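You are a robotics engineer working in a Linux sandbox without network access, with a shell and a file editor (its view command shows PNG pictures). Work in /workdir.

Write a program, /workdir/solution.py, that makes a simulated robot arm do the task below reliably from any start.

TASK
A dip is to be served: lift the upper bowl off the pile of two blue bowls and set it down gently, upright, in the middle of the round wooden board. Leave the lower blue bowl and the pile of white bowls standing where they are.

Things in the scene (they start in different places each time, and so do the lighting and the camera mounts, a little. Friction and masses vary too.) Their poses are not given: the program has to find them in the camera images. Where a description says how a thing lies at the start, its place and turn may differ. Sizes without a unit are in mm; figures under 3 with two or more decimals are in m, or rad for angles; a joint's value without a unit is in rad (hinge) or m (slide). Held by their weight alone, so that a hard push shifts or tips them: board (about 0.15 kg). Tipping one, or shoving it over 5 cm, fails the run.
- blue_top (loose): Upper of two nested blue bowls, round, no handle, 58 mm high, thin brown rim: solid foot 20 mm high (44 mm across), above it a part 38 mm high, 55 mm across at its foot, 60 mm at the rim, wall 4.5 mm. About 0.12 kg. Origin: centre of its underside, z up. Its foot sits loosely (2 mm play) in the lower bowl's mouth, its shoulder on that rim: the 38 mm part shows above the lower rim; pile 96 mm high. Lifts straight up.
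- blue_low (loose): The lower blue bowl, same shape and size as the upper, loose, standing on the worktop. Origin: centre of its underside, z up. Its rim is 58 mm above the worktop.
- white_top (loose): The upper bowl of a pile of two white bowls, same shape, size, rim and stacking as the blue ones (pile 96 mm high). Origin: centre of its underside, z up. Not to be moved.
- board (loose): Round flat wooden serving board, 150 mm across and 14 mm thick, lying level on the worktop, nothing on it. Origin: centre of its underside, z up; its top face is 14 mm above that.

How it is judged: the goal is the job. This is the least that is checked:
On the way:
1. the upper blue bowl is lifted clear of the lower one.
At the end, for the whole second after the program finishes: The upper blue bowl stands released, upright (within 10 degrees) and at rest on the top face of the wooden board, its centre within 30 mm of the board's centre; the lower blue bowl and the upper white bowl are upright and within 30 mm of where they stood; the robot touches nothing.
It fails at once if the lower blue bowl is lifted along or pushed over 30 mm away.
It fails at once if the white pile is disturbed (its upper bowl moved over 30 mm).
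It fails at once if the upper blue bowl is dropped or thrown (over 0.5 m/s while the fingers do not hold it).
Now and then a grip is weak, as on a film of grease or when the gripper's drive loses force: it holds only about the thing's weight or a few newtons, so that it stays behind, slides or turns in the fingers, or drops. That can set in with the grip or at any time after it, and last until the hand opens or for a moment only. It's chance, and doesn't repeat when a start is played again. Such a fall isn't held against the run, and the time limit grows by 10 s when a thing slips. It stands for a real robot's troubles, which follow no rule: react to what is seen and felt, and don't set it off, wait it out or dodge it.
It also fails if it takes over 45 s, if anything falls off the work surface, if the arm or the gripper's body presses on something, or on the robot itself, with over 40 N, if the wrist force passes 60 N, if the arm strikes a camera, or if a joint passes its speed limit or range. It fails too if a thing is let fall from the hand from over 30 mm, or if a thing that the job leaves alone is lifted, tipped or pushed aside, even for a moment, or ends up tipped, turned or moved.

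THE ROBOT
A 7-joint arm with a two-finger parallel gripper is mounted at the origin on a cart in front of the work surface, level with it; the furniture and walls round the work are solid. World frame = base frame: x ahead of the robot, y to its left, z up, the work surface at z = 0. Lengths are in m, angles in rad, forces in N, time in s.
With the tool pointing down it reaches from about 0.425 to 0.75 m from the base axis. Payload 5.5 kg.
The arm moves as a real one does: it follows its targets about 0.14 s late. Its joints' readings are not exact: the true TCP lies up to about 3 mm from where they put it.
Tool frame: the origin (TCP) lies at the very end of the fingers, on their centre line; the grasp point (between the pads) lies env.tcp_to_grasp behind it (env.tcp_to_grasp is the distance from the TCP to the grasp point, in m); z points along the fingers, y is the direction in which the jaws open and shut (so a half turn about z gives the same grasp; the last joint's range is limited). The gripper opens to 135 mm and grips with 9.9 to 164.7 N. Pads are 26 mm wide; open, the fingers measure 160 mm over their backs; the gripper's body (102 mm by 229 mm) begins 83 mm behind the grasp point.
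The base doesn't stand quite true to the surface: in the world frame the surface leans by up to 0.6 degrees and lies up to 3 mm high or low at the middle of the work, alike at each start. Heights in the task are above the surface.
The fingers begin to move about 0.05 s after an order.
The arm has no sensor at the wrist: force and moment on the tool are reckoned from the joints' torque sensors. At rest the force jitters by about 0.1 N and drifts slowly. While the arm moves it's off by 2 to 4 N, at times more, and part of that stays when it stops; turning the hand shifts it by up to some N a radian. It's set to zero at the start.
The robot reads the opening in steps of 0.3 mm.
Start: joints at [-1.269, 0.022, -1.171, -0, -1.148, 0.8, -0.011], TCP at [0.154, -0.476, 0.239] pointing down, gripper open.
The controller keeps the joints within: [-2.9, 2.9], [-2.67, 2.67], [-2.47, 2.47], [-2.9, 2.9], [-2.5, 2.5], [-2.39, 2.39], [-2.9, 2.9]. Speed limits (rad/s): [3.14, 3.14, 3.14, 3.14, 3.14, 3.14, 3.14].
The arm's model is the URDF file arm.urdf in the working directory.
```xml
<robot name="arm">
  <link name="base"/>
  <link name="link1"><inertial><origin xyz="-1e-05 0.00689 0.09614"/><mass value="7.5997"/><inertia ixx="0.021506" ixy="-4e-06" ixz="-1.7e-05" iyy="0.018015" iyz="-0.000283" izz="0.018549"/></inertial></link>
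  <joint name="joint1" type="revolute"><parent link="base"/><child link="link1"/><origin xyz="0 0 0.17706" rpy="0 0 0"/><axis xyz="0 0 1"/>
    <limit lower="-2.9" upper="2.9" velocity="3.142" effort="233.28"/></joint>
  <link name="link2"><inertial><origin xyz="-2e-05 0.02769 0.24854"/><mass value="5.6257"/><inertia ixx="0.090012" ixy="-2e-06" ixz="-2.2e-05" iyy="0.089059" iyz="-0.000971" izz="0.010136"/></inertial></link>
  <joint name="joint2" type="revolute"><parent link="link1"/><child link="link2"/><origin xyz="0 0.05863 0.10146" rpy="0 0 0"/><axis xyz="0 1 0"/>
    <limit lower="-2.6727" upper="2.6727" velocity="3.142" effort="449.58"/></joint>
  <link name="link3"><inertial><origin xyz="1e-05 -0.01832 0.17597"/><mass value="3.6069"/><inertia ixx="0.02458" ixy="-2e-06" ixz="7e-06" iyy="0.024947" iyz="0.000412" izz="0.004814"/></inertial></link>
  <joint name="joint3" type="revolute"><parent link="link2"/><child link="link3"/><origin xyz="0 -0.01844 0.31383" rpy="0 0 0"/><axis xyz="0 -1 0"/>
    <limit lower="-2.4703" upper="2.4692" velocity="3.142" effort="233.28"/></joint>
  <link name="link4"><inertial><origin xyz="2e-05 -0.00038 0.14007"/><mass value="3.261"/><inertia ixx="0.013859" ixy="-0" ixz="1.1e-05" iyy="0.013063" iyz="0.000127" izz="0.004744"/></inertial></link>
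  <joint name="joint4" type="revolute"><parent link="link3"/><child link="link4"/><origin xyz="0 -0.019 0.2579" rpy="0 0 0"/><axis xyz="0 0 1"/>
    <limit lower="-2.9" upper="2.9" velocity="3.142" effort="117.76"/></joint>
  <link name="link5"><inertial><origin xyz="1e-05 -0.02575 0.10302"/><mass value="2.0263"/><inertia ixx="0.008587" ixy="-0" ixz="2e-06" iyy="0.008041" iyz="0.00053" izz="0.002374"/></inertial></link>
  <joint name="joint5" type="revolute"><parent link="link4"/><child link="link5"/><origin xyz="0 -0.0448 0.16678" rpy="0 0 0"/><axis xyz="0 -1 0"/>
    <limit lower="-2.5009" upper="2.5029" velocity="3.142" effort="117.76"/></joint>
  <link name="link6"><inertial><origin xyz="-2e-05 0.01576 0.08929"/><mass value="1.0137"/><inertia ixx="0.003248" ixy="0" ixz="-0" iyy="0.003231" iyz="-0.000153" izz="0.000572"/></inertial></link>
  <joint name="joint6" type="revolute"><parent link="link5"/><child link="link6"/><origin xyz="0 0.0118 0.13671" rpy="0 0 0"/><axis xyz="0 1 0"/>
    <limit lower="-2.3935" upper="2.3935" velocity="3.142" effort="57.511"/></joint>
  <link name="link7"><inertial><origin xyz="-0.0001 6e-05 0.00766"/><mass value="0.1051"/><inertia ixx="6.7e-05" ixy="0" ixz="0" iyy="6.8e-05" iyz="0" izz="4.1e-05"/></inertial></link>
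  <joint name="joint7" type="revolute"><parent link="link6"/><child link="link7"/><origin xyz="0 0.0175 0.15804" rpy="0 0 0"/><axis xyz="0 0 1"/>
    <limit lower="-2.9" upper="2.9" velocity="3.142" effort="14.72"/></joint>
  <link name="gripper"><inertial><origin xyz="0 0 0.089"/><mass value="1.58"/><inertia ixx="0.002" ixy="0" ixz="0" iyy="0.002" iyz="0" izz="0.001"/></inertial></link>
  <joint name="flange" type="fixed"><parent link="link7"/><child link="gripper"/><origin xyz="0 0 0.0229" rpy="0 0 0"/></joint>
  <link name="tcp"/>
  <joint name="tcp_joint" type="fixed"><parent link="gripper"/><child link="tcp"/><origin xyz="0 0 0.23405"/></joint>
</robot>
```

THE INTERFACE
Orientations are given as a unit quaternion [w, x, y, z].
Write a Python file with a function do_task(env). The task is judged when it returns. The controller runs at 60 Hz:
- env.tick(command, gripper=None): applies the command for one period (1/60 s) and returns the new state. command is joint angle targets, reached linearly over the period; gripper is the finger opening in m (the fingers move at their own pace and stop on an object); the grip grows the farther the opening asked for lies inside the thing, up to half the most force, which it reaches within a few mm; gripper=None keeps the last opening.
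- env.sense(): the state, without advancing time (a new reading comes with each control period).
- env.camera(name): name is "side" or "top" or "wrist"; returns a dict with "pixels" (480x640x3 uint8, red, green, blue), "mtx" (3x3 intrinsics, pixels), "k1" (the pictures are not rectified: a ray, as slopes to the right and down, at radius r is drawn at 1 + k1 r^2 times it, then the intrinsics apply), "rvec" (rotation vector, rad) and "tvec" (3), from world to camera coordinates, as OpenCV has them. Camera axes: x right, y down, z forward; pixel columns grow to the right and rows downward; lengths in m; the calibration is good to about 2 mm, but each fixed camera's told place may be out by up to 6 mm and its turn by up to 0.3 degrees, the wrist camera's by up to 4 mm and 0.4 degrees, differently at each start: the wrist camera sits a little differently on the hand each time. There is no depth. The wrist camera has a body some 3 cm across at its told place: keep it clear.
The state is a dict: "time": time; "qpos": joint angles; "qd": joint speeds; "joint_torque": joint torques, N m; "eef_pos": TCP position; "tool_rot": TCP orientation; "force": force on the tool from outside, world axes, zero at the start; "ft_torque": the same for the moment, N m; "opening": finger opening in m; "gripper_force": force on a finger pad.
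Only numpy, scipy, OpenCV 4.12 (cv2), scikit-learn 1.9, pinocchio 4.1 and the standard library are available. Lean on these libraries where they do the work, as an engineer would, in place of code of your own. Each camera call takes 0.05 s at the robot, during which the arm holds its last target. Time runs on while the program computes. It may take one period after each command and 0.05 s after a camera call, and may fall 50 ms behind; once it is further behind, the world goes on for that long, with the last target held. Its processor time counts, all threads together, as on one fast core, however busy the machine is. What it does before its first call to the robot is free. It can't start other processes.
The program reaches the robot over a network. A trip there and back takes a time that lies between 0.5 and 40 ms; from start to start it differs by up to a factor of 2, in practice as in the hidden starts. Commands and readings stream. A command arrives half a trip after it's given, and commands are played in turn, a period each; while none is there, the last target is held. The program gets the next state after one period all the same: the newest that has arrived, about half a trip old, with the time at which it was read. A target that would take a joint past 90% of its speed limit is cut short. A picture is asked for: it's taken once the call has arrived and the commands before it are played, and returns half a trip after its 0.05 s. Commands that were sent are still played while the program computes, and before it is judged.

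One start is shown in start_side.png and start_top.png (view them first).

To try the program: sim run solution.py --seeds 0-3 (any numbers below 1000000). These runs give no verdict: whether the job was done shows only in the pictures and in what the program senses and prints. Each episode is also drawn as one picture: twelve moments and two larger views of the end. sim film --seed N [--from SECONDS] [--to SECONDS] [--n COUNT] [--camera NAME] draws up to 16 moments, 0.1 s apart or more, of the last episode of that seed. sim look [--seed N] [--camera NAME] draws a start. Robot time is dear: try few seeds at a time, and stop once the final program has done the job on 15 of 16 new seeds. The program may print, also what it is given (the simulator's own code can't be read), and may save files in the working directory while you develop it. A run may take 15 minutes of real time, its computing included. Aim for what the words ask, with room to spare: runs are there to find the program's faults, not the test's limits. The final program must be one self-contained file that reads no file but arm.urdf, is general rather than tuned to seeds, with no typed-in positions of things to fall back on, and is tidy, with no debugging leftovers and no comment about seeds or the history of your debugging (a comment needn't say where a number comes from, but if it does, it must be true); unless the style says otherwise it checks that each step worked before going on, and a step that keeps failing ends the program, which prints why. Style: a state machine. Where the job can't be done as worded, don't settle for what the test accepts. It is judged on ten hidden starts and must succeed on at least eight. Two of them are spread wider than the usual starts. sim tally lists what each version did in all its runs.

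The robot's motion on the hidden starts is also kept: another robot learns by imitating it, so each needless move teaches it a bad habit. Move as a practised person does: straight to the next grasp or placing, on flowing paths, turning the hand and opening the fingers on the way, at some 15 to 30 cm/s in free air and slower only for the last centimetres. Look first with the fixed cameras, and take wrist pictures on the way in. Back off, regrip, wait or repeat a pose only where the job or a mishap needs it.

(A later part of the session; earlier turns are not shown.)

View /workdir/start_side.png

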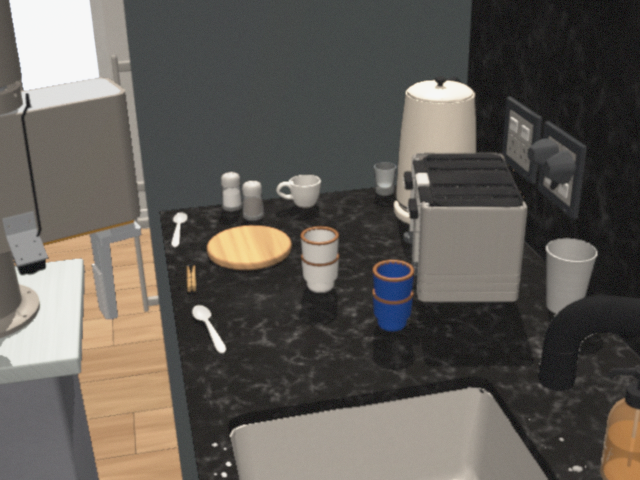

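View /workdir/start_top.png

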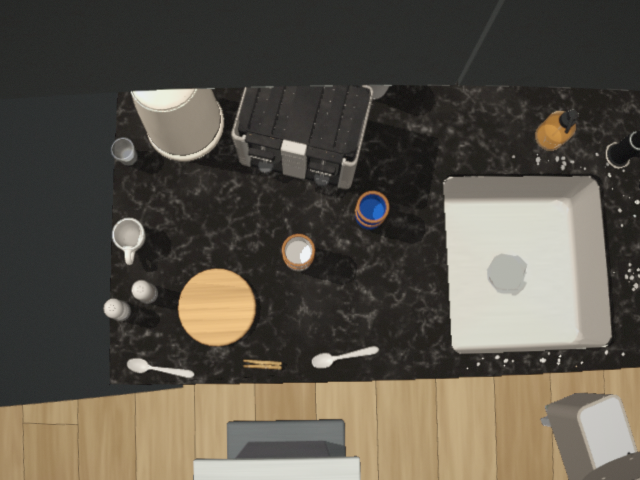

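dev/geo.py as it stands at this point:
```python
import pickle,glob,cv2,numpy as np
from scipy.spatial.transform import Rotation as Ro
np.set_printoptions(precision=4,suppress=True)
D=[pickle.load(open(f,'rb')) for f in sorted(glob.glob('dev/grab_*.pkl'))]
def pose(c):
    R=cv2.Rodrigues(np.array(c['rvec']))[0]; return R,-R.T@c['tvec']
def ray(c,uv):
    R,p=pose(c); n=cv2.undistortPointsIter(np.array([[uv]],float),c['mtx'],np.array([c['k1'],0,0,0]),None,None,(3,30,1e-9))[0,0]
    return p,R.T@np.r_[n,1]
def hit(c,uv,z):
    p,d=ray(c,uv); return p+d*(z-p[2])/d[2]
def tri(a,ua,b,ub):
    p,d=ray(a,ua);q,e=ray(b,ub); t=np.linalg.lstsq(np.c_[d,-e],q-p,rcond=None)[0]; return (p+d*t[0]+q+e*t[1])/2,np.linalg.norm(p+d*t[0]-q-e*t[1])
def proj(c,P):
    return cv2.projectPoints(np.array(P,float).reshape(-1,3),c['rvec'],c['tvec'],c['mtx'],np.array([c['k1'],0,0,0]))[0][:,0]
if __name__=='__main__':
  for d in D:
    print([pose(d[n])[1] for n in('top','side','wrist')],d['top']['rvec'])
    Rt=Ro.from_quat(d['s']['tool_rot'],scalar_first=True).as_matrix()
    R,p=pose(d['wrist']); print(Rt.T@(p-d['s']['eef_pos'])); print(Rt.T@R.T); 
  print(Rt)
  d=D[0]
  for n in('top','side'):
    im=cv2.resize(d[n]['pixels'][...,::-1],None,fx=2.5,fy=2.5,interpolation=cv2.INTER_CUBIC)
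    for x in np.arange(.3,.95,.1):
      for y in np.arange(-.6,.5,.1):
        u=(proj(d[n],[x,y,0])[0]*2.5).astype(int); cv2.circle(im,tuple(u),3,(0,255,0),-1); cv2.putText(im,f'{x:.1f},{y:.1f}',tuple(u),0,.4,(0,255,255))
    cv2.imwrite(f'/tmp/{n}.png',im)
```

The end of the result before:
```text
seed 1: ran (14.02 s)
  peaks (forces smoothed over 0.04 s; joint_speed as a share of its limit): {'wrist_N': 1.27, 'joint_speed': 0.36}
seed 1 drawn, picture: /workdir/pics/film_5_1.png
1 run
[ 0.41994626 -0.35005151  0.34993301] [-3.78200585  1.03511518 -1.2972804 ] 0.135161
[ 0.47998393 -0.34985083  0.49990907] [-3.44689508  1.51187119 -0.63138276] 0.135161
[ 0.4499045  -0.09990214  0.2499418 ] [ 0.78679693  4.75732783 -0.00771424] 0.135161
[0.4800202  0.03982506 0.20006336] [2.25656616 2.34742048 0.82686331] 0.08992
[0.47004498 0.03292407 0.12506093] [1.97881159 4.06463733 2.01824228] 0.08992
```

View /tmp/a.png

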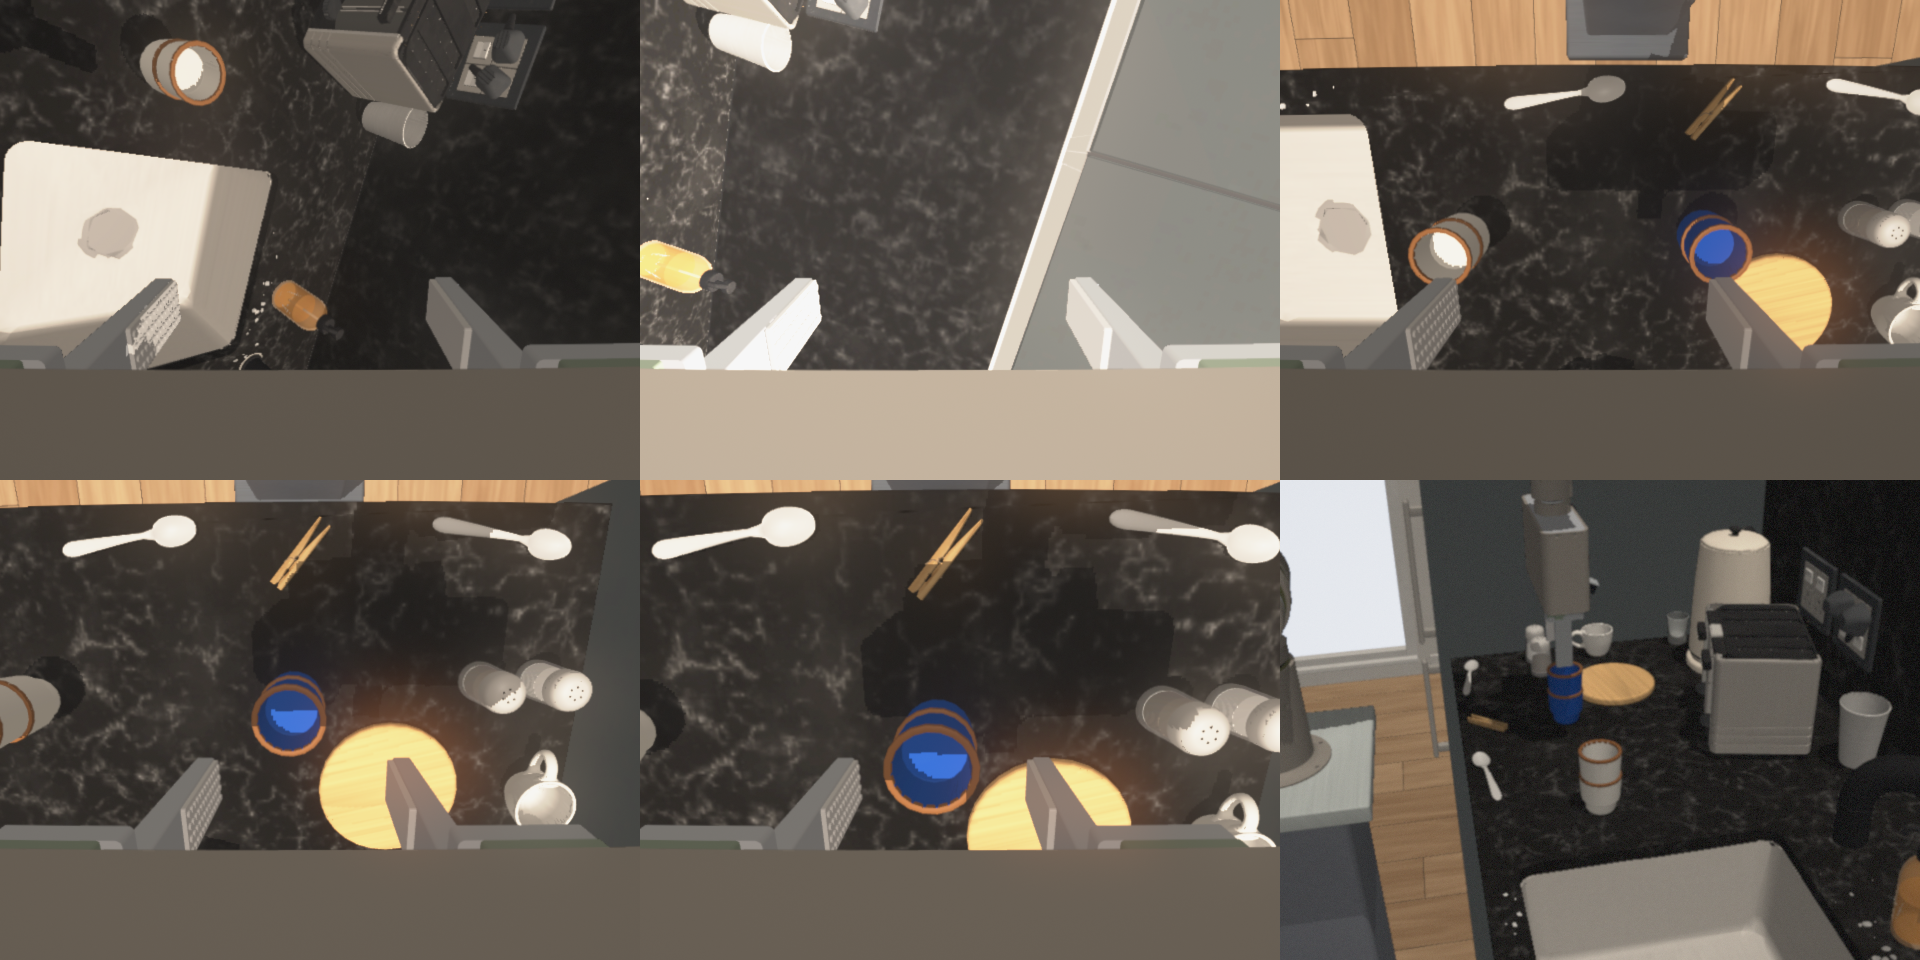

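```bash
cd /workdir; cat > dev/m.py <<'E'
import sys; sys.path.insert(0,'dev')
from geo import *
o=pickle.load(open('dev/explore.pkl','rb'))
def plane(c,a,b):
    p,d=ray(c,a);_,e=ray(c,b);n=np.cross(d,e);n/=np.linalg.norm(n);return n,n@p
n2,c2=plane(D[0]['top'],(160,66),(480,62))
for a,b in(((468,0),(349,369)),((502,0),(368,369))):
  n1,c1=plane(o[1]['wrist'],a,b)
  for y in(-.3,0,.2): print('cab',np.linalg.solve([n1,n2,[0,1,0]],[c1,c2,y]))
T,S=D[0]['top'],D[0]['side']
print('toaster top FR',tri(T,(900/2.5,352/2.5),S,(1085/2.5,450/2.5)))
print('toaster top FL',tri(T,(592/2.5,285/2.5),S,(1068/2.5,315/2.5)))
print('mid',tri(T,(742/2.5,316/2.5),S,(1090/2.5,375/2.5)))
print('bot FR',hit(T,(880/2.5,422/2.5),0.01),hit(S,(1075/2.5,683/2.5),0.0))
print('knob',tri(T,(815/2.5,400/2.5),S,(1060/2.5,597/2.5)))
print('lever',tri(T,(815/2.5,360/2.5),S,(1064/2.5,450/2.5)))
print('kettle',hit(T,(465/2.5,350/2.5),0.02),hit(T,(410/2.5,222/2.5),0.24))
print('shaker',tri(T,(397/2.5,697/2.5),S,(650/2.5,398/2.5)))
print('cup',tri(T,(320/2.5,540/2.5),S,(793/2.5,372/2.5)))
im=[cv2.resize(x['pixels'][250:380,130:500,::-1],None,fx=4,fy=4,interpolation=cv2.INTER_CUBIC) for x in (o[3]['wrist'],D[0]['wrist'],D[3]['wrist'])]
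cv2.imwrite('/tmp/a.png',np.vstack(im))
E
python dev/m.py
```

View /tmp/a.png

View /workdir/pics/film_5_1.png

```text
cab [ 0.6653 -0.3     0.5497]
cab [0.668  0.     0.5444]
cab [0.6698 0.2    0.5409]
cab [ 0.6561 -0.3     0.5718]
cab [0.6563 0.     0.5723]
cab [0.6565 0.2    0.5727]
toaster top FR (array([ 0.6777, -0.1467,  0.164 ]), np.float64(0.0032947301962251594))
toaster top FL (array([0.7358, 0.0649, 0.1607]), np.float64(0.005075667767219737))
mid (array([ 0.7124, -0.0398,  0.1617]), np.float64(0.00916286184611537))
bot FR [ 0.6686 -0.1426  0.01  ] [ 0.6781 -0.1444  0.    ]
knob (array([ 0.6826, -0.0925,  0.0328]), np.float64(0.0033777029659610492))
lever (array([ 0.6831, -0.0895,  0.1364]), np.float64(0.0011340623580088373))
kettle [0.7306 0.1777 0.02  ] [0.7544 0.1792 0.24  ]
shaker (array([0.4622, 0.2176, 0.0647]), np.float64(0.010148312113674274))
cup (array([0.5843, 0.2821, 0.0446]), np.float64(0.011463927475253705))
```

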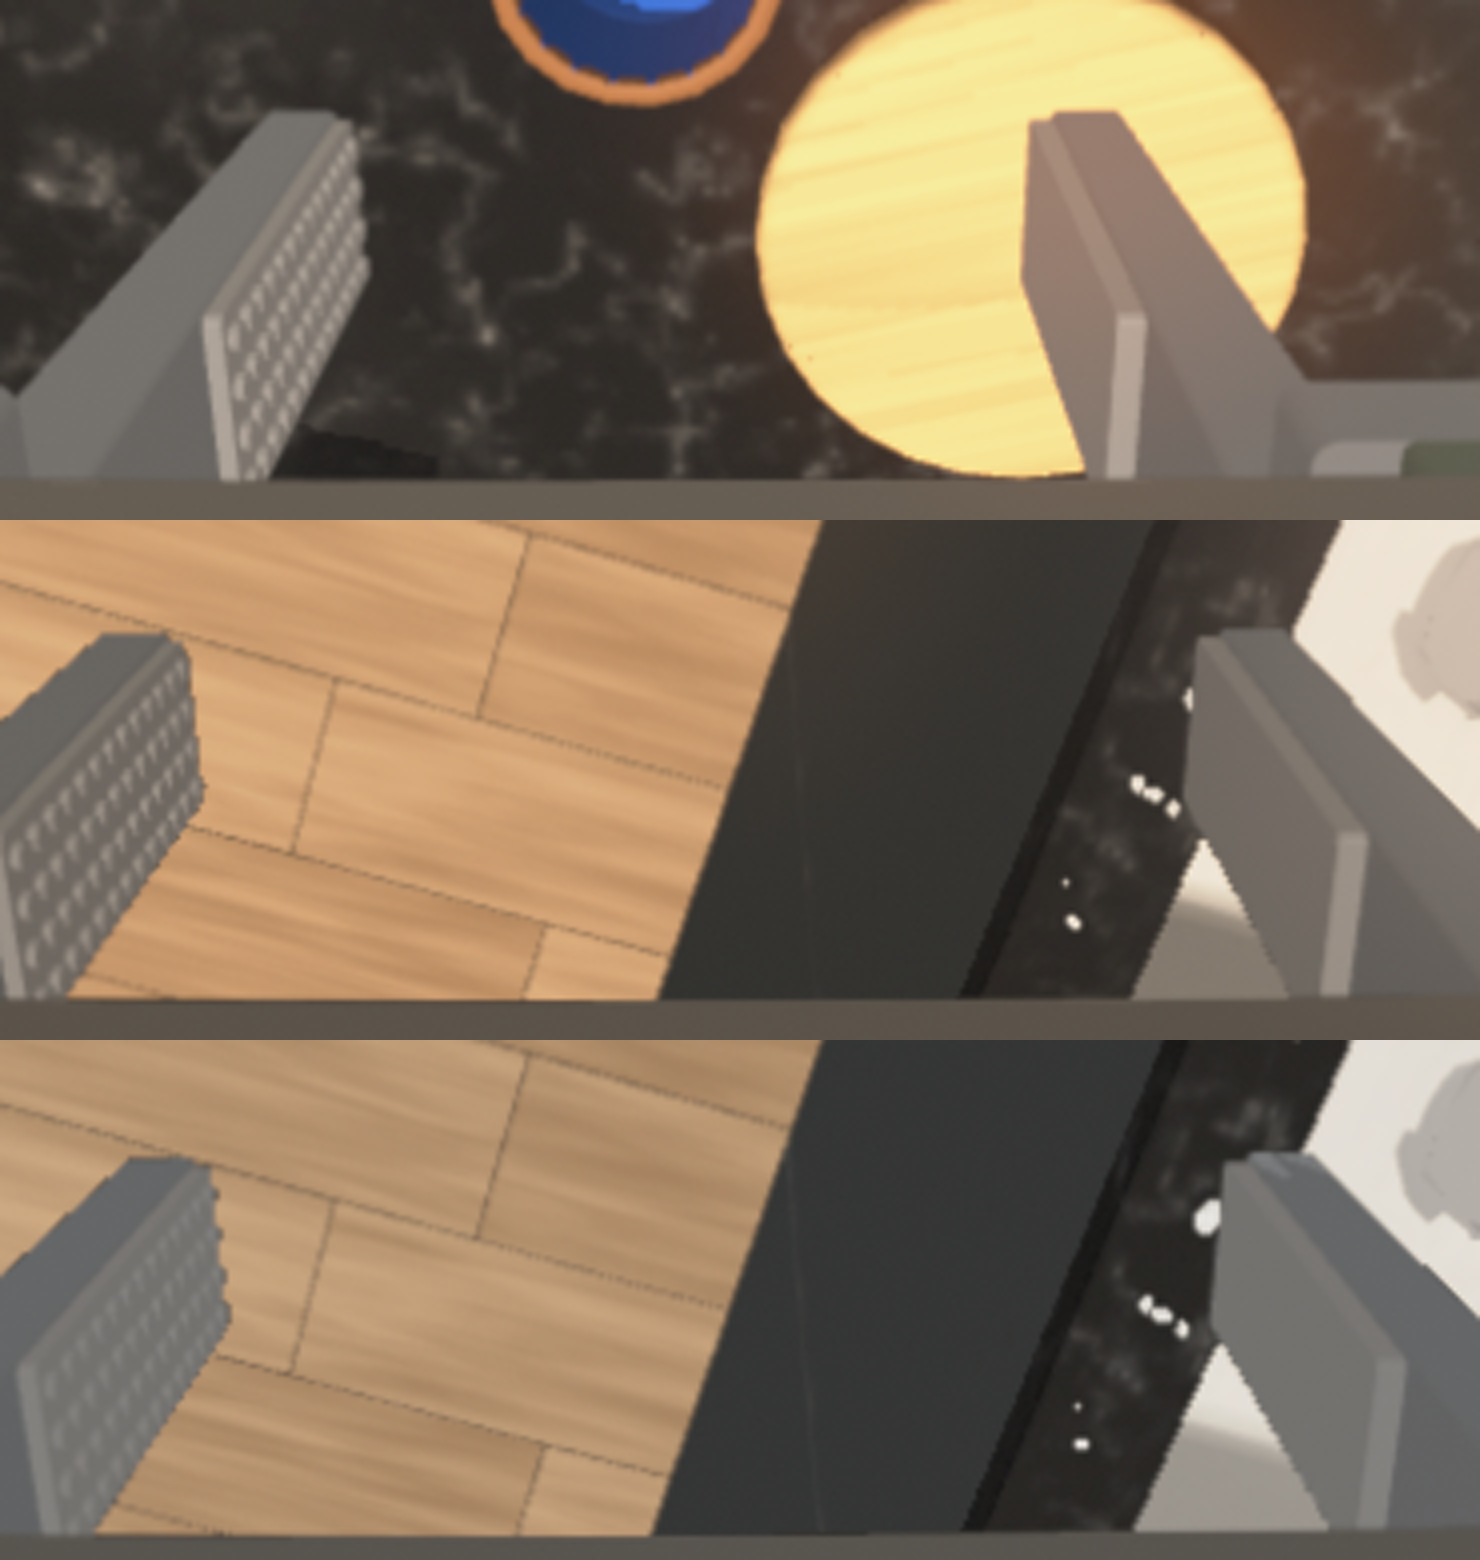

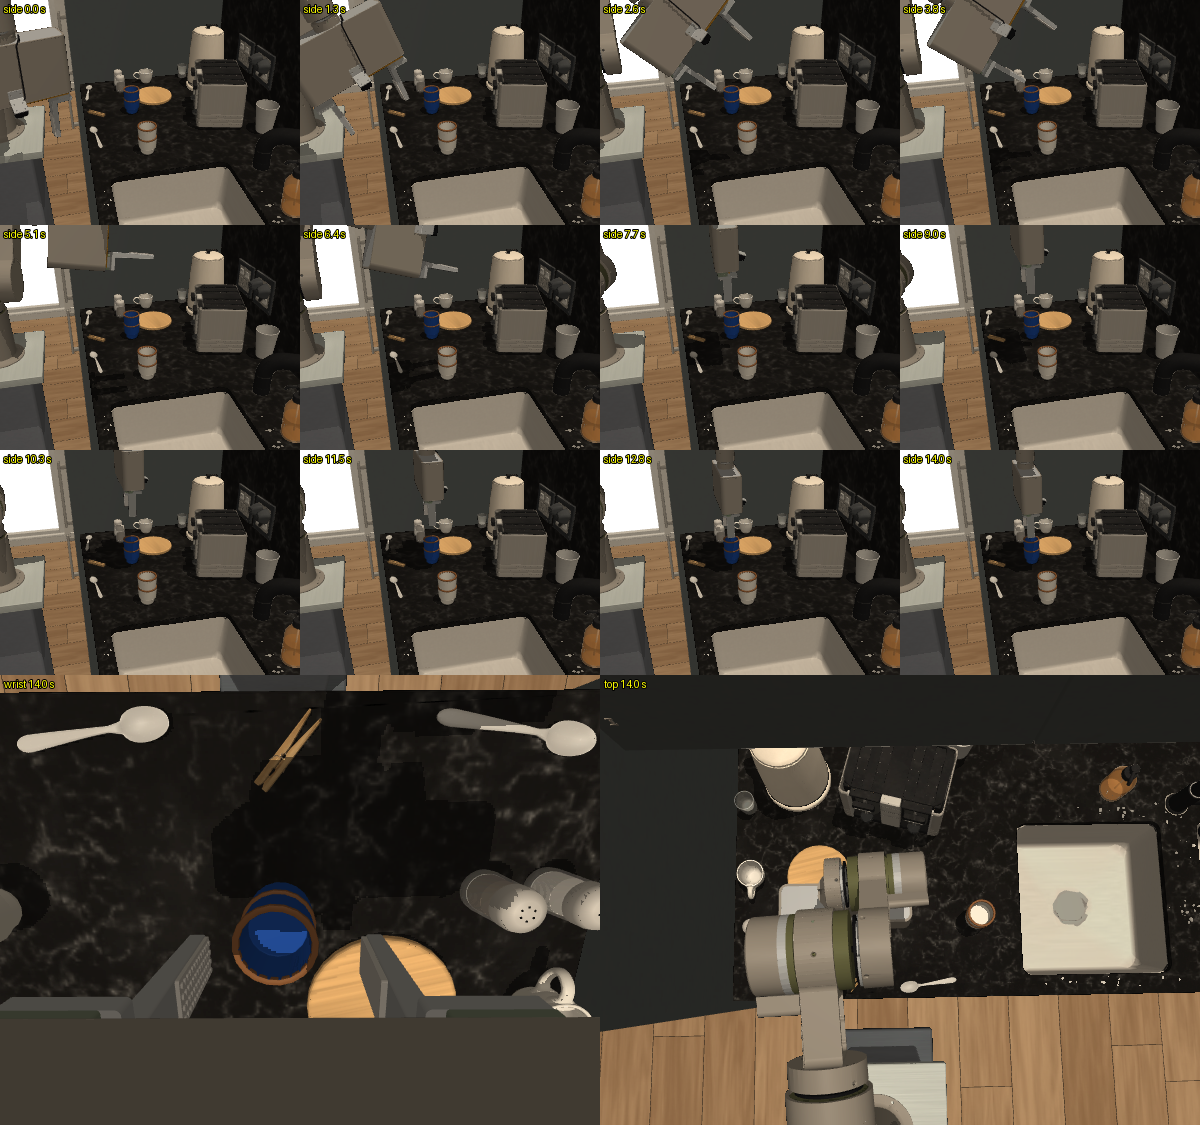

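```bash
cd /workdir; cat > dev/m2.py <<'E'
import sys; sys.path.insert(0,'dev')
from geo import *
o=pickle.load(open('dev/explore.pkl','rb'))
def tool(d):
    Rt=Ro.from_quat(d['s']['tool_rot'],scalar_first=True).as_matrix(); return Rt,d['s']['eef_pos']
for d in o:
    Rt,P=tool(d); R,p=pose(d['wrist']); print(Rt.T@(p-P))
rows=[]
for d in D+[o[3]]:
    Rt,P=tool(d)
    y,z=np.meshgrid(np.arange(-.1,.1,.000125),np.arange(.006,-.034,-.000125))
    pts=np.c_[np.full(y.size,.014),y.ravel(),z.ravel()]@Rt.T+P
    uv=proj(d['wrist'],pts).reshape(*y.shape,2).astype('f4')
    im=cv2.remap(d['wrist']['pixels'],uv,None,cv2.INTER_CUBIC)[...,::-1].copy()
    for k in range(0,1600,80): im[:8,k]=(0,255,0)
    for k in range(48,320,80): im[k,:20]=(0,255,0)
    rows.append(im)
cv2.imwrite('/tmp/a.png',np.vstack(rows))
E
python dev/m2.py
```

View /tmp/a.png

```text
[ 0.0896  0.0066 -0.1945]
[ 0.0896  0.0066 -0.1945]
[ 0.0896  0.0066 -0.1945]
[ 0.0897  0.0066 -0.1945]
[ 0.0896  0.0066 -0.1945]
```

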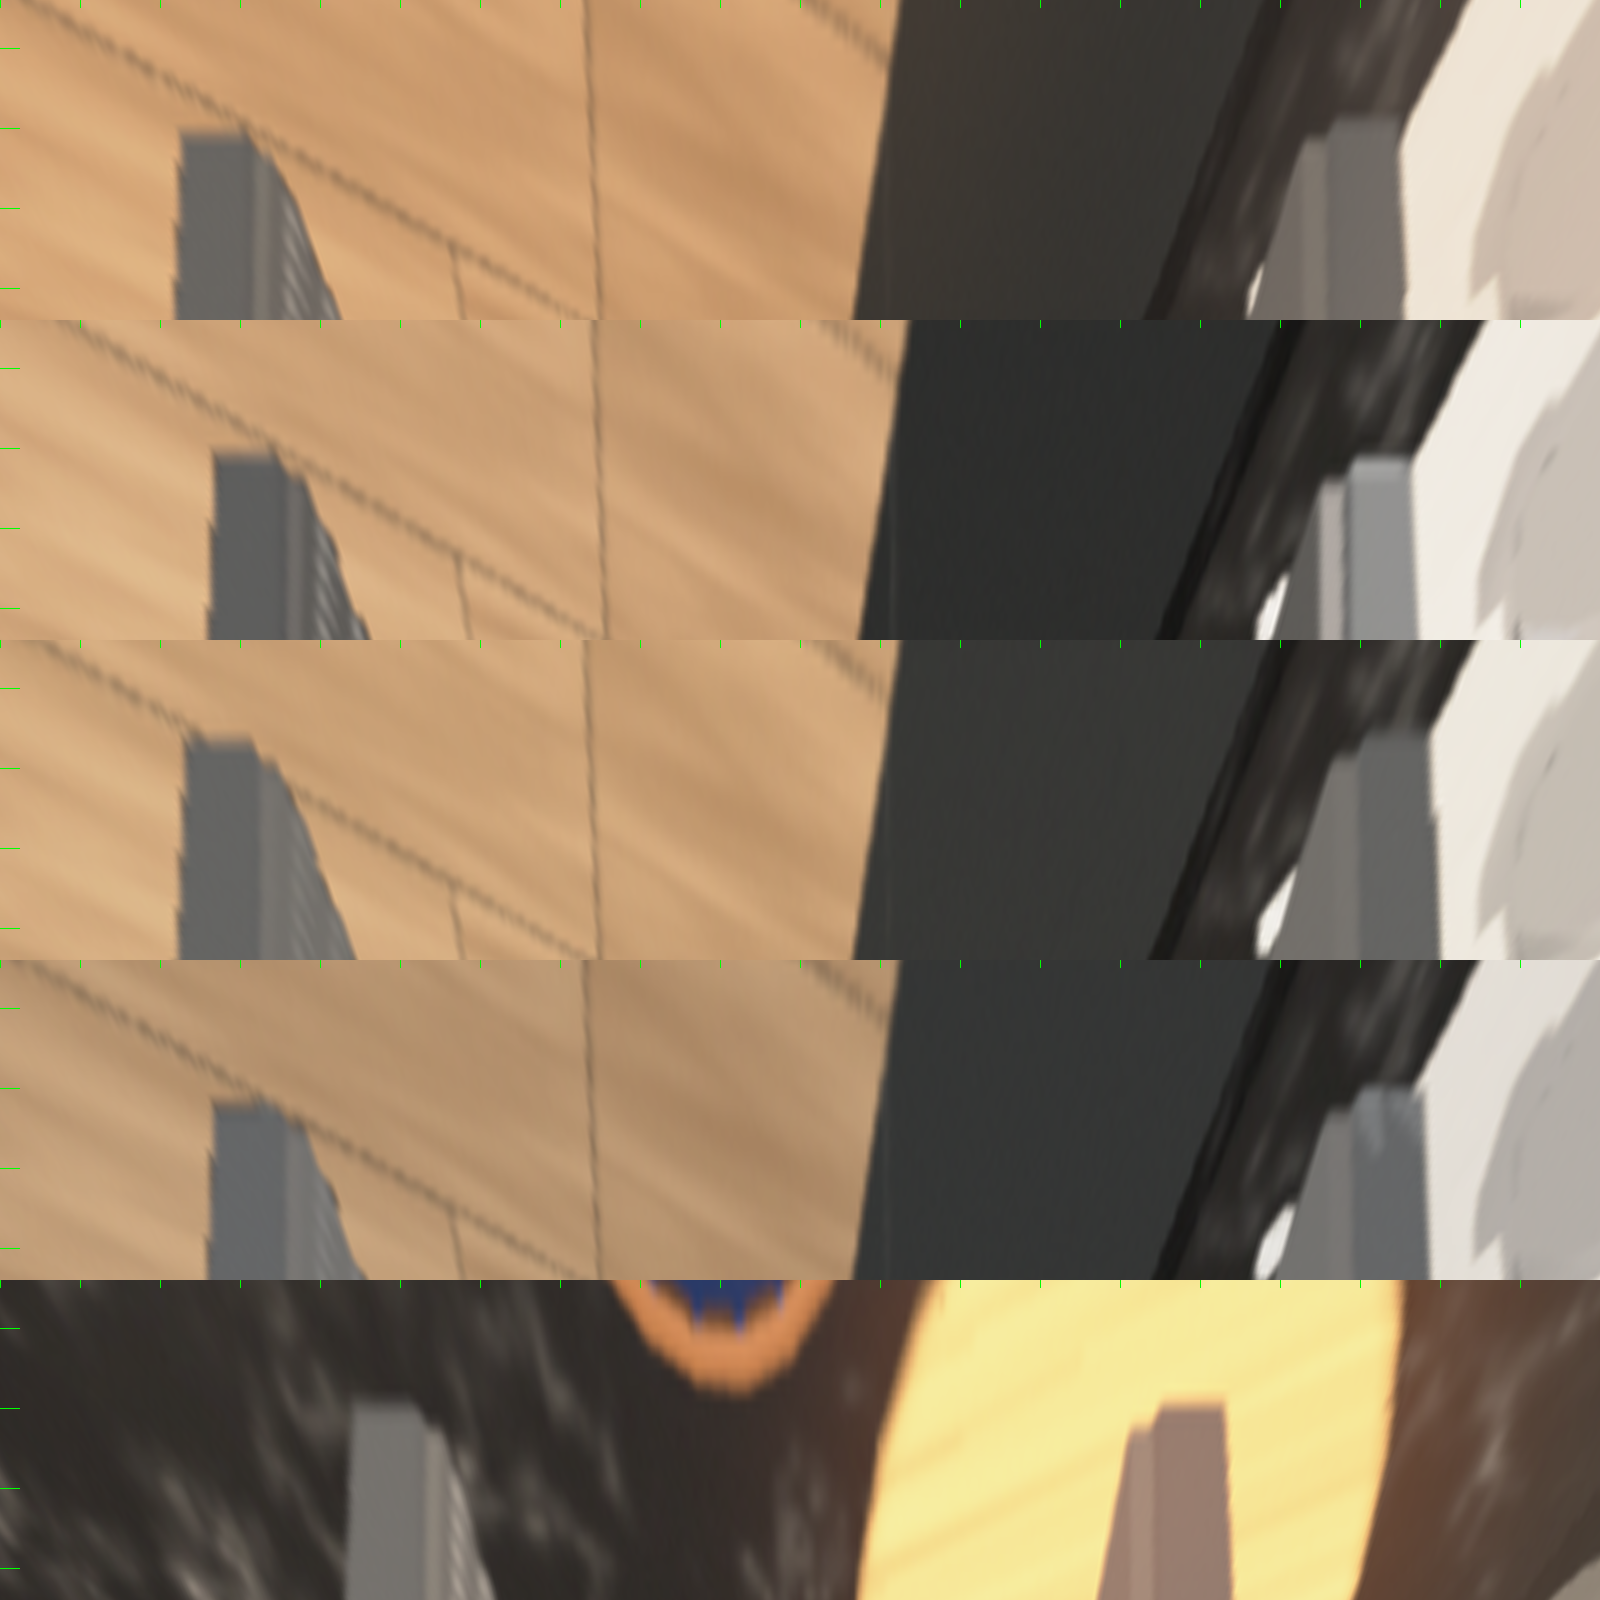

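```bash
cd /workdir; cat > solution.py <<'E'
"""Lift the upper blue bowl off its pile and stand it in the middle of the wooden board.

The top camera finds the pile, the board and the clutter. The wrist camera, corrected against
the fingertips, centres the grasp and watches the bowl in the hand. Touch ends the set-down.
Hand poses are given by the "hold point": where the centre of a held bowl's rim lies.
"""
from dataclasses import dataclass
from enum import Enum, auto

import cv2
import numpy as np
import pinocchio as pin
from scipy.interpolate import BPoly
from scipy.ndimage import uniform_filter1d
from scipy.spatial import cKDTree
from scipy.spatial.transform import Rotation

DT = 1 / 60
UP = np.array([0.0, 0.0, 1.0])

# Things
BOWL_HEIGHT = 0.058
BOWL_RADIUS = 0.030
MOUTH_RADIUS = 0.0255
FOOT_HEIGHT = 0.020
PILE_HEIGHT = 0.096
BOARD_RADIUS = 0.075
BOARD_HEIGHT = 0.014

# Room: the searched part of the worktop, and the limits that keep the hand in front of the
# wall cabinet and the appliances (x) and off the side wall (y).
WORKTOP = np.array([[0.30, -0.42], [0.78, 0.33]])
FREE_LIMIT = np.array([0.640, 0.310])

# Hand, in the tool frame
FINGER_THICKNESS = 0.0125
FINGER_HALF_WIDTH = 0.011
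FINGER_TAPER = 0.035
HAND_OUTLINE = np.array(
    [[x, y, z] for x in (-0.04, 0.04) for y in (-0.115, 0.115) for z in (-0.095, -0.23)]
    + [[x, y, -0.415] for x in (-0.045, 0.045) for y in (-0.07, 0.07)]
    + [[-0.07, 0.0, -0.13], [0.11, 0.0, -0.195]])
GRIP_DEPTH = 0.025
OPEN = 0.088
SHUT = 0.054

# Motion
FREE_SPEED = 0.28
CARRY_SPEED = 0.24
NEAR_SPEED = 0.08
TOUCH_SPEED = 0.02
ACCELERATION = 0.7
TOUCH_MARGIN = 0.007
TOUCH_FORCE = 2.0
SLIP_LIMIT = 0.004
MAX_GRASPS = 4


class Failure(Exception):
    """A step that cannot be made to work; the message says why."""


def ease(fraction):
    s = np.clip(fraction, 0.0, 1.0)
    return s * s * (3 - 2 * s)


def at_height(point, z):
    return np.array([point[0], point[1], z])


def gap(a, b):
    """Horizontal distance."""
    return float(np.hypot(a[0] - b[0], a[1] - b[1]))


# ---------------------------------------------------------------- vision

class View:
    """One picture with its camera model."""

    def __init__(self, shot):
        self.pixels = shot["pixels"]
        self.mtx = np.asarray(shot["mtx"], float)
        self.k1 = shot["k1"]
        self.rot = Rotation.from_rotvec(np.ravel(shot["rvec"])).as_matrix()
        self.eye = -self.rot.T @ np.ravel(shot["tvec"])

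    def sample(self, points):
        """Colours seen at a 2-D array of world points."""
        local = (points - self.eye) @ self.rot.T
        slopes = local[..., :2] / local[..., 2:]
        slopes *= 1 + self.k1 * np.minimum((slopes ** 2).sum(-1, keepdims=True), 1.2)
        uv = slopes * np.diag(self.mtx)[:2] + self.mtx[:2, 2]
        return cv2.remap(self.pixels, uv.astype(np.float32), None, cv2.INTER_LINEAR).astype(np.float32)

    def at_height(self, point, z):
        """The point at height z on the line of sight through a point."""
        return self.eye + (point - self.eye) * (z - self.eye[2]) / (point[2] - self.eye[2])


class Plan:
    """A picture resampled on to a level plane over the worktop."""
    CELL = 0.002

    def __init__(self, view, z):
        x, y = np.meshgrid(*(np.arange(lo, hi, self.CELL) for lo, hi in WORKTOP.T), indexing="ij")
        self.points = np.dstack([x, y, np.full_like(x, z)])
        self.colours = view.sample(self.points)
        self.warmth = warmth(self.colours)
        self.brightness = self.colours.max(-1)

    def disc(self, radius):
        size = 2 * round(radius / self.CELL) + 1
        return cv2.getStructuringElement(cv2.MORPH_ELLIPSE, (size, size))

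    def without_specks(self, mask, radius):
        return cv2.morphologyEx(mask.astype(np.uint8), cv2.MORPH_OPEN, self.disc(radius))

    def blobs(self, mask, radius):
        """World points of each patch of the mask that is wider than the radius, largest first."""
        count, labels = cv2.connectedComponents(self.without_specks(mask, radius))
        return sorted((self.points[labels == i] for i in range(1, count)), key=len, reverse=True)

    def blue_blobs(self):
        return self.blobs((self.warmth < -0.25) & (self.brightness > 35), 0.006)

    def bright(self):
        return self.brightness > 2.2 * np.median(self.brightness)


def warmth(colours):
    """Positive for brown and wood, negative for blue, near zero for greys."""
    red, blue = colours[..., 0], colours[..., 2]
    return (red - blue) / (red + blue + 10)


def fit_circle(xy, tolerance):
    """Centre, radius and number of agreeing points of a circle fitted with outliers damped."""
    design = np.c_[2 * xy, np.ones(len(xy))]
    weight = np.ones(len(xy))
    for _ in range(8):
        a, b, c = np.linalg.lstsq(design * weight[:, None], (xy ** 2).sum(1) * weight, rcond=None)[0]
        radius = np.sqrt(c + a * a + b * b)
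        error = np.hypot(xy[:, 0] - a, xy[:, 1] - b) - radius
        weight = 1 / (1 + (error / tolerance) ** 2)
    return np.array([a, b]), radius, int((np.abs(error) < 2 * tolerance).sum())


def find_rim(view, guess, tolerance=0.0006):
    """Look for the level mouth of a blue bowl near a guess.

    Returns its centre at the guessed height and its centre as ranged by its size, or None.
    """
    angles = np.linspace(0, 2 * np.pi, 72, endpoint=False)
    spokes = np.c_[np.cos(angles), np.sin(angles), np.zeros_like(angles)]
    step = 0.0004
    radii = np.arange(0.002, 0.048, step)
    rays = np.arange(len(angles))
    centre = np.array(guess, float)
    for _ in range(3):
        tone = warmth(view.sample(centre + spokes[:, None] * radii[:, None]))
        first = np.argmax(tone > 0, axis=1)
        beyond = np.minimum(first[:, None] + np.arange(10), len(radii) - 1)
        good = (first > 0) & (tone.min(1) < -0.2) & (tone[rays[:, None], beyond].max(1) > 0.17)
        if good.sum() < 30:
            return None
        inside, outside = tone[rays, first - 1][good], tone[rays, first][good]
        edge = radii[first[good]] - step * outside / (outside - inside)
        shift, radius, agreeing = fit_circle(spokes[good, :2] * edge[:, None], tolerance)
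        centre[:2] += shift
    if agreeing < 36 or not 0.65 < radius / MOUTH_RADIUS < 1.35:
        return None
    return centre, view.eye + (centre - view.eye) * MOUTH_RADIUS / radius


def find_pile(view):
    for blob in Plan(view, PILE_HEIGHT).blue_blobs():
        rim = find_rim(view, blob.mean(0), tolerance=0.0015)
        if rim:
            return rim[0]
    return None


def find_board(view):
    plan = Plan(view, BOARD_HEIGHT)
    for blob in plan.blobs((plan.warmth > 0.10) & plan.bright(), 0.016):
        centre, radius = cv2.minEnclosingCircle(blob[:, :2].astype(np.float32) * 1000)
        filled = len(blob) * plan.CELL ** 2 / (np.pi * BOARD_RADIUS ** 2)
        if abs(radius / 1000 - BOARD_RADIUS) < 0.012 and filled > 0.6:
            return at_height(np.array(centre) / 1000, BOARD_HEIGHT)
    return None


def find_clutter(view, pile, board):
    """Horizontal positions covered by light things other than the blue pile and the board."""
    plan = Plan(view, PILE_HEIGHT)
    xy = plan.points[plan.without_specks(plan.bright(), 0.004) > 0][:, :2]
    keep = np.linalg.norm(xy - pile[:2], axis=1) > BOWL_RADIUS + 0.012
    keep &= np.linalg.norm(xy - view.at_height(board, PILE_HEIGHT)[:2], axis=1) > BOARD_RADIUS + 0.002
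    return xy[keep]


def wrist_camera_error(view, tcp, rot, opening):
    """True minus told place of the wrist camera in the tool frame, from the fingertips' corners."""
    cell = 0.0002
    shifts = np.arange(-0.009, 0.009, cell)
    back = opening / 2 + FINGER_THICKNESS

    def edge_strength(y, z):
        """Colour change along the first axis of a grid on the fingers' side, averaged over the second."""
        y, z = np.broadcast_arrays(y, z)
        grid = np.dstack([np.full_like(y, FINGER_HALF_WIDTH), y, z])
        colours = np.log(view.sample(tcp + grid @ rot.T) + 10)
        return np.linalg.norm(np.gradient(uniform_filter1d(colours.mean(1), 5, axis=0), axis=0), axis=1)

    rise = np.linspace(0.012, 0.035, 24)
    left, right = (edge_strength(side * (back + FINGER_TAPER * rise) + shifts[:, None], -rise)
                   for side in (-1, 1))
    score = np.outer(left, right) * (np.abs(shifts[:, None] - shifts) < 0.005)
    backs = shifts[list(np.unravel_index(score.argmax(), score.shape))] + [-back, back]
    inset = np.linspace(0.0015, 0.0065, 10)
    heights = 1.6 * shifts
    tips = sum(edge_strength(y - np.sign(y) * inset, heights[:, None]) for y in backs)
    tip = heights[tips.argmax()]

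    told = rot.T @ (view.eye - tcp)
    rows, values = [], []
    for y in backs:
        ray = np.array([FINGER_HALF_WIDTH, y, tip]) - told
        across = np.eye(3) - np.outer(ray, ray) / (ray @ ray)
        rows.append(across)
        values.append(across @ [FINGER_HALF_WIDTH, np.sign(y) * back, 0.0])
    return np.linalg.lstsq(np.vstack(rows), np.concatenate(values), rcond=None)[0] - told


# ---------------------------------------------------------------- planning

def hand_rotation(yaw, lean):
    """Fingers down, jaws along y at zero yaw; lean tips the wrist back about the jaws' axis."""
    return Rotation.from_euler("ZY", [yaw, np.pi - lean]).as_matrix()


def best_yaw(point, lean, clutter):
    """The yaw that keeps hand and fingers clear with the least turn of the wrist, and its cost."""
    turns = np.radians(np.arange(-90, 91, 5))
    yaws = np.arctan2(point[1], point[0]) + turns
    rots = Rotation.from_euler("ZY", np.c_[yaws, np.full_like(yaws, np.pi - lean)]).as_matrix()
    outline = point + (HAND_OUTLINE + GRIP_DEPTH * UP) @ rots.transpose(0, 2, 1)
    overreach = np.maximum(outline[..., :2].max(1) - FREE_LIMIT, 0).sum(1)
    reach = rots[:, :2, 1] * (OPEN + FINGER_THICKNESS) / 2
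    room = np.minimum(clutter.query(point[:2] + reach)[0], clutter.query(point[:2] - reach)[0])
    cost = 400 * overreach + 100 * np.maximum(0.04 - room, 0) + 0.3 * np.abs(turns) + 2 * lean
    return yaws[cost.argmin()], cost.min()


def plan_hand(source, target, clutter):
    """Yaw at the grasp, yaw at the set-down, and the lean common to both."""
    options = [(best_yaw(source, lean, clutter), best_yaw(target, lean, clutter), lean)
               for lean in np.radians([0, 4, 8, 12, 16])]
    grasp, place, lean = min(options, key=lambda o: o[0][1] + o[1][1])
    return grasp[0], place[0], lean


def bezier(*controls):
    return BPoly(np.array(controls)[:, None], [0, 1])(np.linspace(0, 1, 120))


def line(start, end):
    return np.linspace(start, end, 30)


def carry_arc(start, end, obstacles):
    """The lowest arc that takes a bowl over the obstacles, given as (tree of positions, height)."""
    for crest in np.arange(max(start[2], end[2]) + 0.02, 0.30, 0.01):
        arc = bezier(start, at_height(start, crest), at_height(end, crest), end)
        underside = arc[:, 2] - BOWL_HEIGHT
        ends = np.minimum(np.linalg.norm(arc[:, :2] - start[:2], axis=1),
                          np.linalg.norm(arc[:, :2] - end[:2], axis=1))
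        if not any(((tree.query(arc[:, :2])[0] < BOWL_RADIUS + np.minimum(ends, 0.015))
                    & (ends > 0.01) & (underside < height + 0.018)).any() for tree, height in obstacles):
            break
    return arc


def timed(pieces, end_speed=0.0):
    """One point per period along (points, top speed) pieces, within the acceleration limit."""
    points = np.vstack([pieces[0][0][:1]] + [p[1:] for p, _ in pieces])
    speed = np.concatenate([[0.0]] + [np.full(len(p) - 1, v) for p, v in pieces])
    steps = np.maximum(np.linalg.norm(np.diff(points, axis=0), axis=1), 1e-9)
    length = np.r_[0, np.cumsum(steps)]
    bend = np.linalg.norm(np.diff(np.diff(points, axis=0) / steps[:, None], axis=0), axis=1) / steps[1:]
    speed[1:-1] = np.minimum(speed[1:-1], np.sqrt(ACCELERATION / np.clip(bend, 1e-6, 100)))
    speed[-1] = end_speed
    budget = 2 * ACCELERATION * length
    squared = np.minimum.accumulate(speed ** 2 - budget) + budget
    squared = np.minimum.accumulate((squared + budget)[::-1])[::-1] - budget
    speed = np.sqrt(np.maximum(squared, 0))
    times = np.r_[0, np.cumsum(2 * steps / np.maximum(speed[1:] + speed[:-1], 1e-6))]
    blur = 4
    travel = np.interp(np.arange(-blur, times[-1] / DT + blur + 1) * DT, times, length)
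    travel = uniform_filter1d(travel, 2 * blur + 1, mode="nearest")
    return np.column_stack([np.interp(travel, length, axis) for axis in points.T])


# ---------------------------------------------------------------- robot

class Robot:
    """Streams hold-point poses to the arm and takes pictures."""

    def __init__(self, env):
        self.model = pin.buildModelFromUrdf("arm.urdf")
        self.data = self.model.createData()
        self.frame = self.model.getFrameId("tcp")
        self.env = env
        self.state = env.sense()
        self.q = np.array(self.state["qpos"], float)
        self.posture = self.q.copy()
        self.point, rot = self.pose()
        self.yaw, self.lean = np.arctan2(-rot[0, 1], rot[1, 1]), 0.0
        self.camera_rot = self.camera_place = self.camera_error = None

    def tool(self):
        w, x, y, z = self.state["tool_rot"]
        return np.array(self.state["eef_pos"]), Rotation.from_quat([x, y, z, w]).as_matrix()

    def pose(self):
        """Measured hold point and tool rotation."""
        tcp, rot = self.tool()
        return tcp - GRIP_DEPTH * rot[:, 2], rot

    def command(self, point, yaw=None, lean=None, gripper=None):
        self.point = np.array(point)
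        self.yaw = self.yaw if yaw is None else yaw
        self.lean = self.lean if lean is None else lean
        rot = hand_rotation(self.yaw, self.lean)
        tcp = self.point + GRIP_DEPTH * rot[:, 2]
        spare = [3, 5]
        for _ in range(2):
            jac = pin.computeFrameJacobian(self.model, self.data, self.q, self.frame, pin.LOCAL_WORLD_ALIGNED)
            now = pin.updateFramePlacement(self.model, self.data, self.frame)
            error = np.r_[tcp - now.translation, pin.log3(rot @ now.rotation.T)]
            drift = np.zeros(7)
            drift[spare] = 0.05 * (self.posture - self.q)[spare]
            step = drift + jac.T @ np.linalg.solve(jac @ jac.T + 1e-5 * np.eye(6), error - jac @ drift)
            self.q = self.q + step * min(1.0, 0.02 / max(np.abs(step).max(), 1e-9))
        self.state = self.env.tick(self.q, gripper)

    def follow(self, points, yaw=None, lean=None, turn=(0.0, 0.8), gripper=None):
        """Play a timed path, turning the hand over the given share of its time; yields every period.

        Adding to self.correction on the way shifts the rest of the path smoothly.
        """
        start = np.array([self.yaw, self.lean])
        end = np.array([self.yaw if yaw is None else yaw, self.lean if lean is None else lean])
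        self.correction, rate, shift = np.zeros(3), np.zeros(3), np.zeros(3)
        for i, point in enumerate(points):
            rate += 0.25 * (self.correction - rate)
            shift += 0.25 * (rate - shift)
            share = ease((i / len(points) - turn[0]) / (turn[1] - turn[0]))
            self.command(point + shift, *(start + share * (end - start)), gripper)
            yield points[i]

    def move(self, pieces, **options):
        for _ in self.follow(timed(pieces), **options):
            pass

    def wait(self, done, limit, gripper=None):
        for _ in range(round(limit / DT)):
            self.command(self.point, gripper=gripper)
            if done():
                return True
        return False

    def holding(self):
        return abs(self.state["opening"] - 2 * BOWL_RADIUS) < 0.0045

    def calibrate_wrist_camera(self):
        view = View(self.env.camera("wrist"))
        tcp, rot = self.tool()
        self.camera_rot = view.rot @ rot
        self.camera_place = rot.T @ (view.eye - tcp)
        self.camera_error = wrist_camera_error(view, tcp, rot, self.state["opening"])
        if np.linalg.norm(self.camera_error) > 0.011:
            print("The fingertips were not recognised; using the wrist camera's told place.")
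            self.camera_error = np.zeros(3)

    def wrist_view(self):
        """A corrected wrist picture, with the hold point and tool rotation at that moment."""
        view = View(self.env.camera("wrist"))
        rot = view.rot.T @ self.camera_rot
        hold = view.eye - rot @ (self.camera_place + GRIP_DEPTH * UP)
        view.eye = view.eye + rot @ self.camera_error
        return view, hold, rot

    def rim_in_hand(self):
        """Centre of the held bowl's rim from the hold point, in the tool frame, or None."""
        view, hold, rot = self.wrist_view()
        rim = find_rim(view, hold)
        return None if rim is None else rot.T @ (rim[1] - hold)


# ---------------------------------------------------------------- the job

class State(Enum):
    LOOK = auto()
    REACH = auto()
    GRASP = auto()
    CARRY = auto()
    RELEASE = auto()
    DONE = auto()


class Job:
    def __init__(self, env):
        self.robot = Robot(env)

    def run(self):
        state = State.LOOK
        while state is not State.DONE:
            print(f"{self.robot.state['time']:5.2f} s  {state.name}")
            state = getattr(self, state.name.lower())()

    def look(self):
        robot = self.robot
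        view = View(robot.env.camera("top"))
        self.pile, self.board = find_pile(view), find_board(view)
        self.clutter = cKDTree(find_clutter(view, self.pile, self.board))
        robot.calibrate_wrist_camera()
        self.bowl = self.pile.copy()
        print(self.pile, self.board, robot.camera_error)
        return State.REACH

    def reach(self):
        robot = self.robot
        target = self.board + BOWL_HEIGHT * UP
        yaw, self.place_yaw, lean = plan_hand(self.bowl, target, self.clutter)
        print(np.degrees([yaw, self.place_yaw, lean]))
        start = robot.point
        entry = self.bowl + (GRIP_DEPTH + 0.015) * UP
        above = at_height(entry, max(start[2] - 0.02, entry[2] + 0.02))
        middle = (start + above) / 2
        middle[:2] *= (np.hypot(*start[:2]) + np.hypot(*above[:2])) / 2 / np.hypot(*middle[:2])
        path = timed([(bezier(start, middle, above, above, entry), FREE_SPEED), (line(entry, self.bowl), NEAR_SPEED * 1.3)])
        seen = False
        for point in robot.follow(path, yaw, lean, turn=(0, 0.7), gripper=OPEN):
            if not seen and np.linalg.norm(point - entry) < 0.035:
                seen = True
                view, hold, _ = robot.wrist_view()
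                rim = find_rim(view, self.bowl)
                print("rim", rim, hold)
                robot.correction = rim[0] - self.bowl
        self.bowl += robot.correction
        self.pile += robot.correction
        self.board += robot.correction
        return State.GRASP

    def grasp(self):
        robot = self.robot
        robot.wait(lambda: robot.state["gripper_force"] > 8, 1.5, gripper=SHUT)
        self.seat = robot.rim_in_hand()
        print("seat", self.seat, robot.state["opening"], robot.state["gripper_force"])
        return State.CARRY

    def carry(self):
        robot = self.robot
        start = robot.point
        clear = start + (FOOT_HEIGHT + 0.012) * UP
        target = self.board + BOWL_HEIGHT * UP
        near = target + TOUCH_MARGIN * UP
        entry = near + 0.012 * UP
        arc = carry_arc(clear, entry, [(self.clutter, PILE_HEIGHT), (cKDTree([self.pile[:2]]), BOWL_HEIGHT)])
        path = timed([(line(start, clear), NEAR_SPEED), (arc, CARRY_SPEED), (line(entry, near), NEAR_SPEED),
                      (line(near, target - TOUCH_MARGIN * UP), TOUCH_SPEED)])
        checks = 0
        forces = []
        for point in robot.follow(path, self.place_yaw, turn=(0.2, 0.65)):
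            if not robot.holding():
                robot.wait(lambda: False, 1)
                raise Failure("lost")
            if checks == 0 and point[2] > clear[2] or checks == 1 and np.linalg.norm(point - entry) < 0.03:
                checks += 1
                print("in hand", robot.state["time"], robot.rim_in_hand())
            forces.append(robot.state["force"][2])
            if checks == 2 and robot.pose()[0][2] < near[2] and forces[-1] - np.median(forces[-12:-3]) > TOUCH_FORCE:
                print("touch", robot.pose()[0] - target)
                break
        robot.command(robot.pose()[0])
        return State.RELEASE

    def release(self):
        robot = self.robot
        robot.wait(lambda: robot.state["opening"] > 0.07, 1.5, gripper=OPEN)
        robot.move([(line(robot.point, robot.point + 0.08 * UP), 0.2)])
        view, _, _ = robot.wrist_view()
        print("end", find_rim(view, self.board + BOWL_HEIGHT * UP), self.board)
        return State.DONE


def do_task(env):
    try:
        Job(env).run()
    except Failure as reason:
        print(f"Stopped: {reason}")
E
cat > dev/off.py <<'E'
import sys; sys.path[:0]=['dev','.']
from geo import D,pickle,np,Ro,cv2
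import solution as S,time
o=pickle.load(open('dev/explore.pkl','rb'))
for d in D:
    t=time.process_time()
    v=S.View(d['top']); p=S.find_pile(v); b=S.find_board(v); c=S.find_clutter(v,p,b)
    R=Ro.from_quat(d['s']['tool_rot'],scalar_first=True).as_matrix()
    t1=time.process_time()
    e=S.wrist_camera_error(S.View(d['wrist']),d['s']['eef_pos'],R,d['s']['opening'])
    print(p,b,len(c),e*1000,np.degrees(S.plan_hand(p,b+.058*S.UP,S.cKDTree(c))),t1-t,time.process_time()-t1)
    if d is D[0]: e0=e
for d in o[2:]:
    R=Ro.from_quat(d['s']['tool_rot'],scalar_first=True).as_matrix()
    v=S.View(d['wrist']); print(S.wrist_camera_error(v,d['s']['eef_pos'],R,d['s']['opening'])*1000); v.eye+=R@e0
    print(S.find_rim(v,[.472,.034,.096]),S.find_rim(v,[.462,.044,.096]))
E
python dev/off.py
```

```text
[0.4712 0.0328 0.096 ] [0.5751 0.1312 0.014 ] 15132 [0.9945 1.7037 0.4573] [ 3.9836 12.8511  4.    ] 0.3551461060000003 0.03264070499999994
[0.5175 0.1005 0.096 ] [ 0.5203 -0.2094  0.014 ] 14018 [ 2.4297 -1.2397 -2.0493] [ 10.9891 -21.9258   0.    ] 0.14033313199999986 0.030503003000000195
[ 0.5201 -0.0558  0.096 ] [0.4891 0.0796 0.014 ] 13634 [-0.9701 -0.8714  0.8182] [-6.1241  9.2394  0.    ] 0.1327195350000001 0.02064738900000007
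[ 0.4683 -0.2098  0.096 ] [0.4551 0.1665 0.014 ] 14205 [ 1.6035 -1.9063 -1.3523] [-24.1353  20.0959   0.    ] 0.12383370000000005 0.013829521999999983
[ 0.8938  1.9965 -0.916 ]
(array([0.4778, 0.0236, 0.096 ]), array([0.4824, 0.028 , 0.0827])) None
[ 0.97    2.0049 -0.1306]
(array([0.479 , 0.0238, 0.096 ]), array([0.4811, 0.0232, 0.089 ])) None
[ 1.1105  1.9186 -1.4477]
(array([0.4787, 0.0242, 0.096 ]), array([0.4813, 0.0237, 0.0903])) None
```

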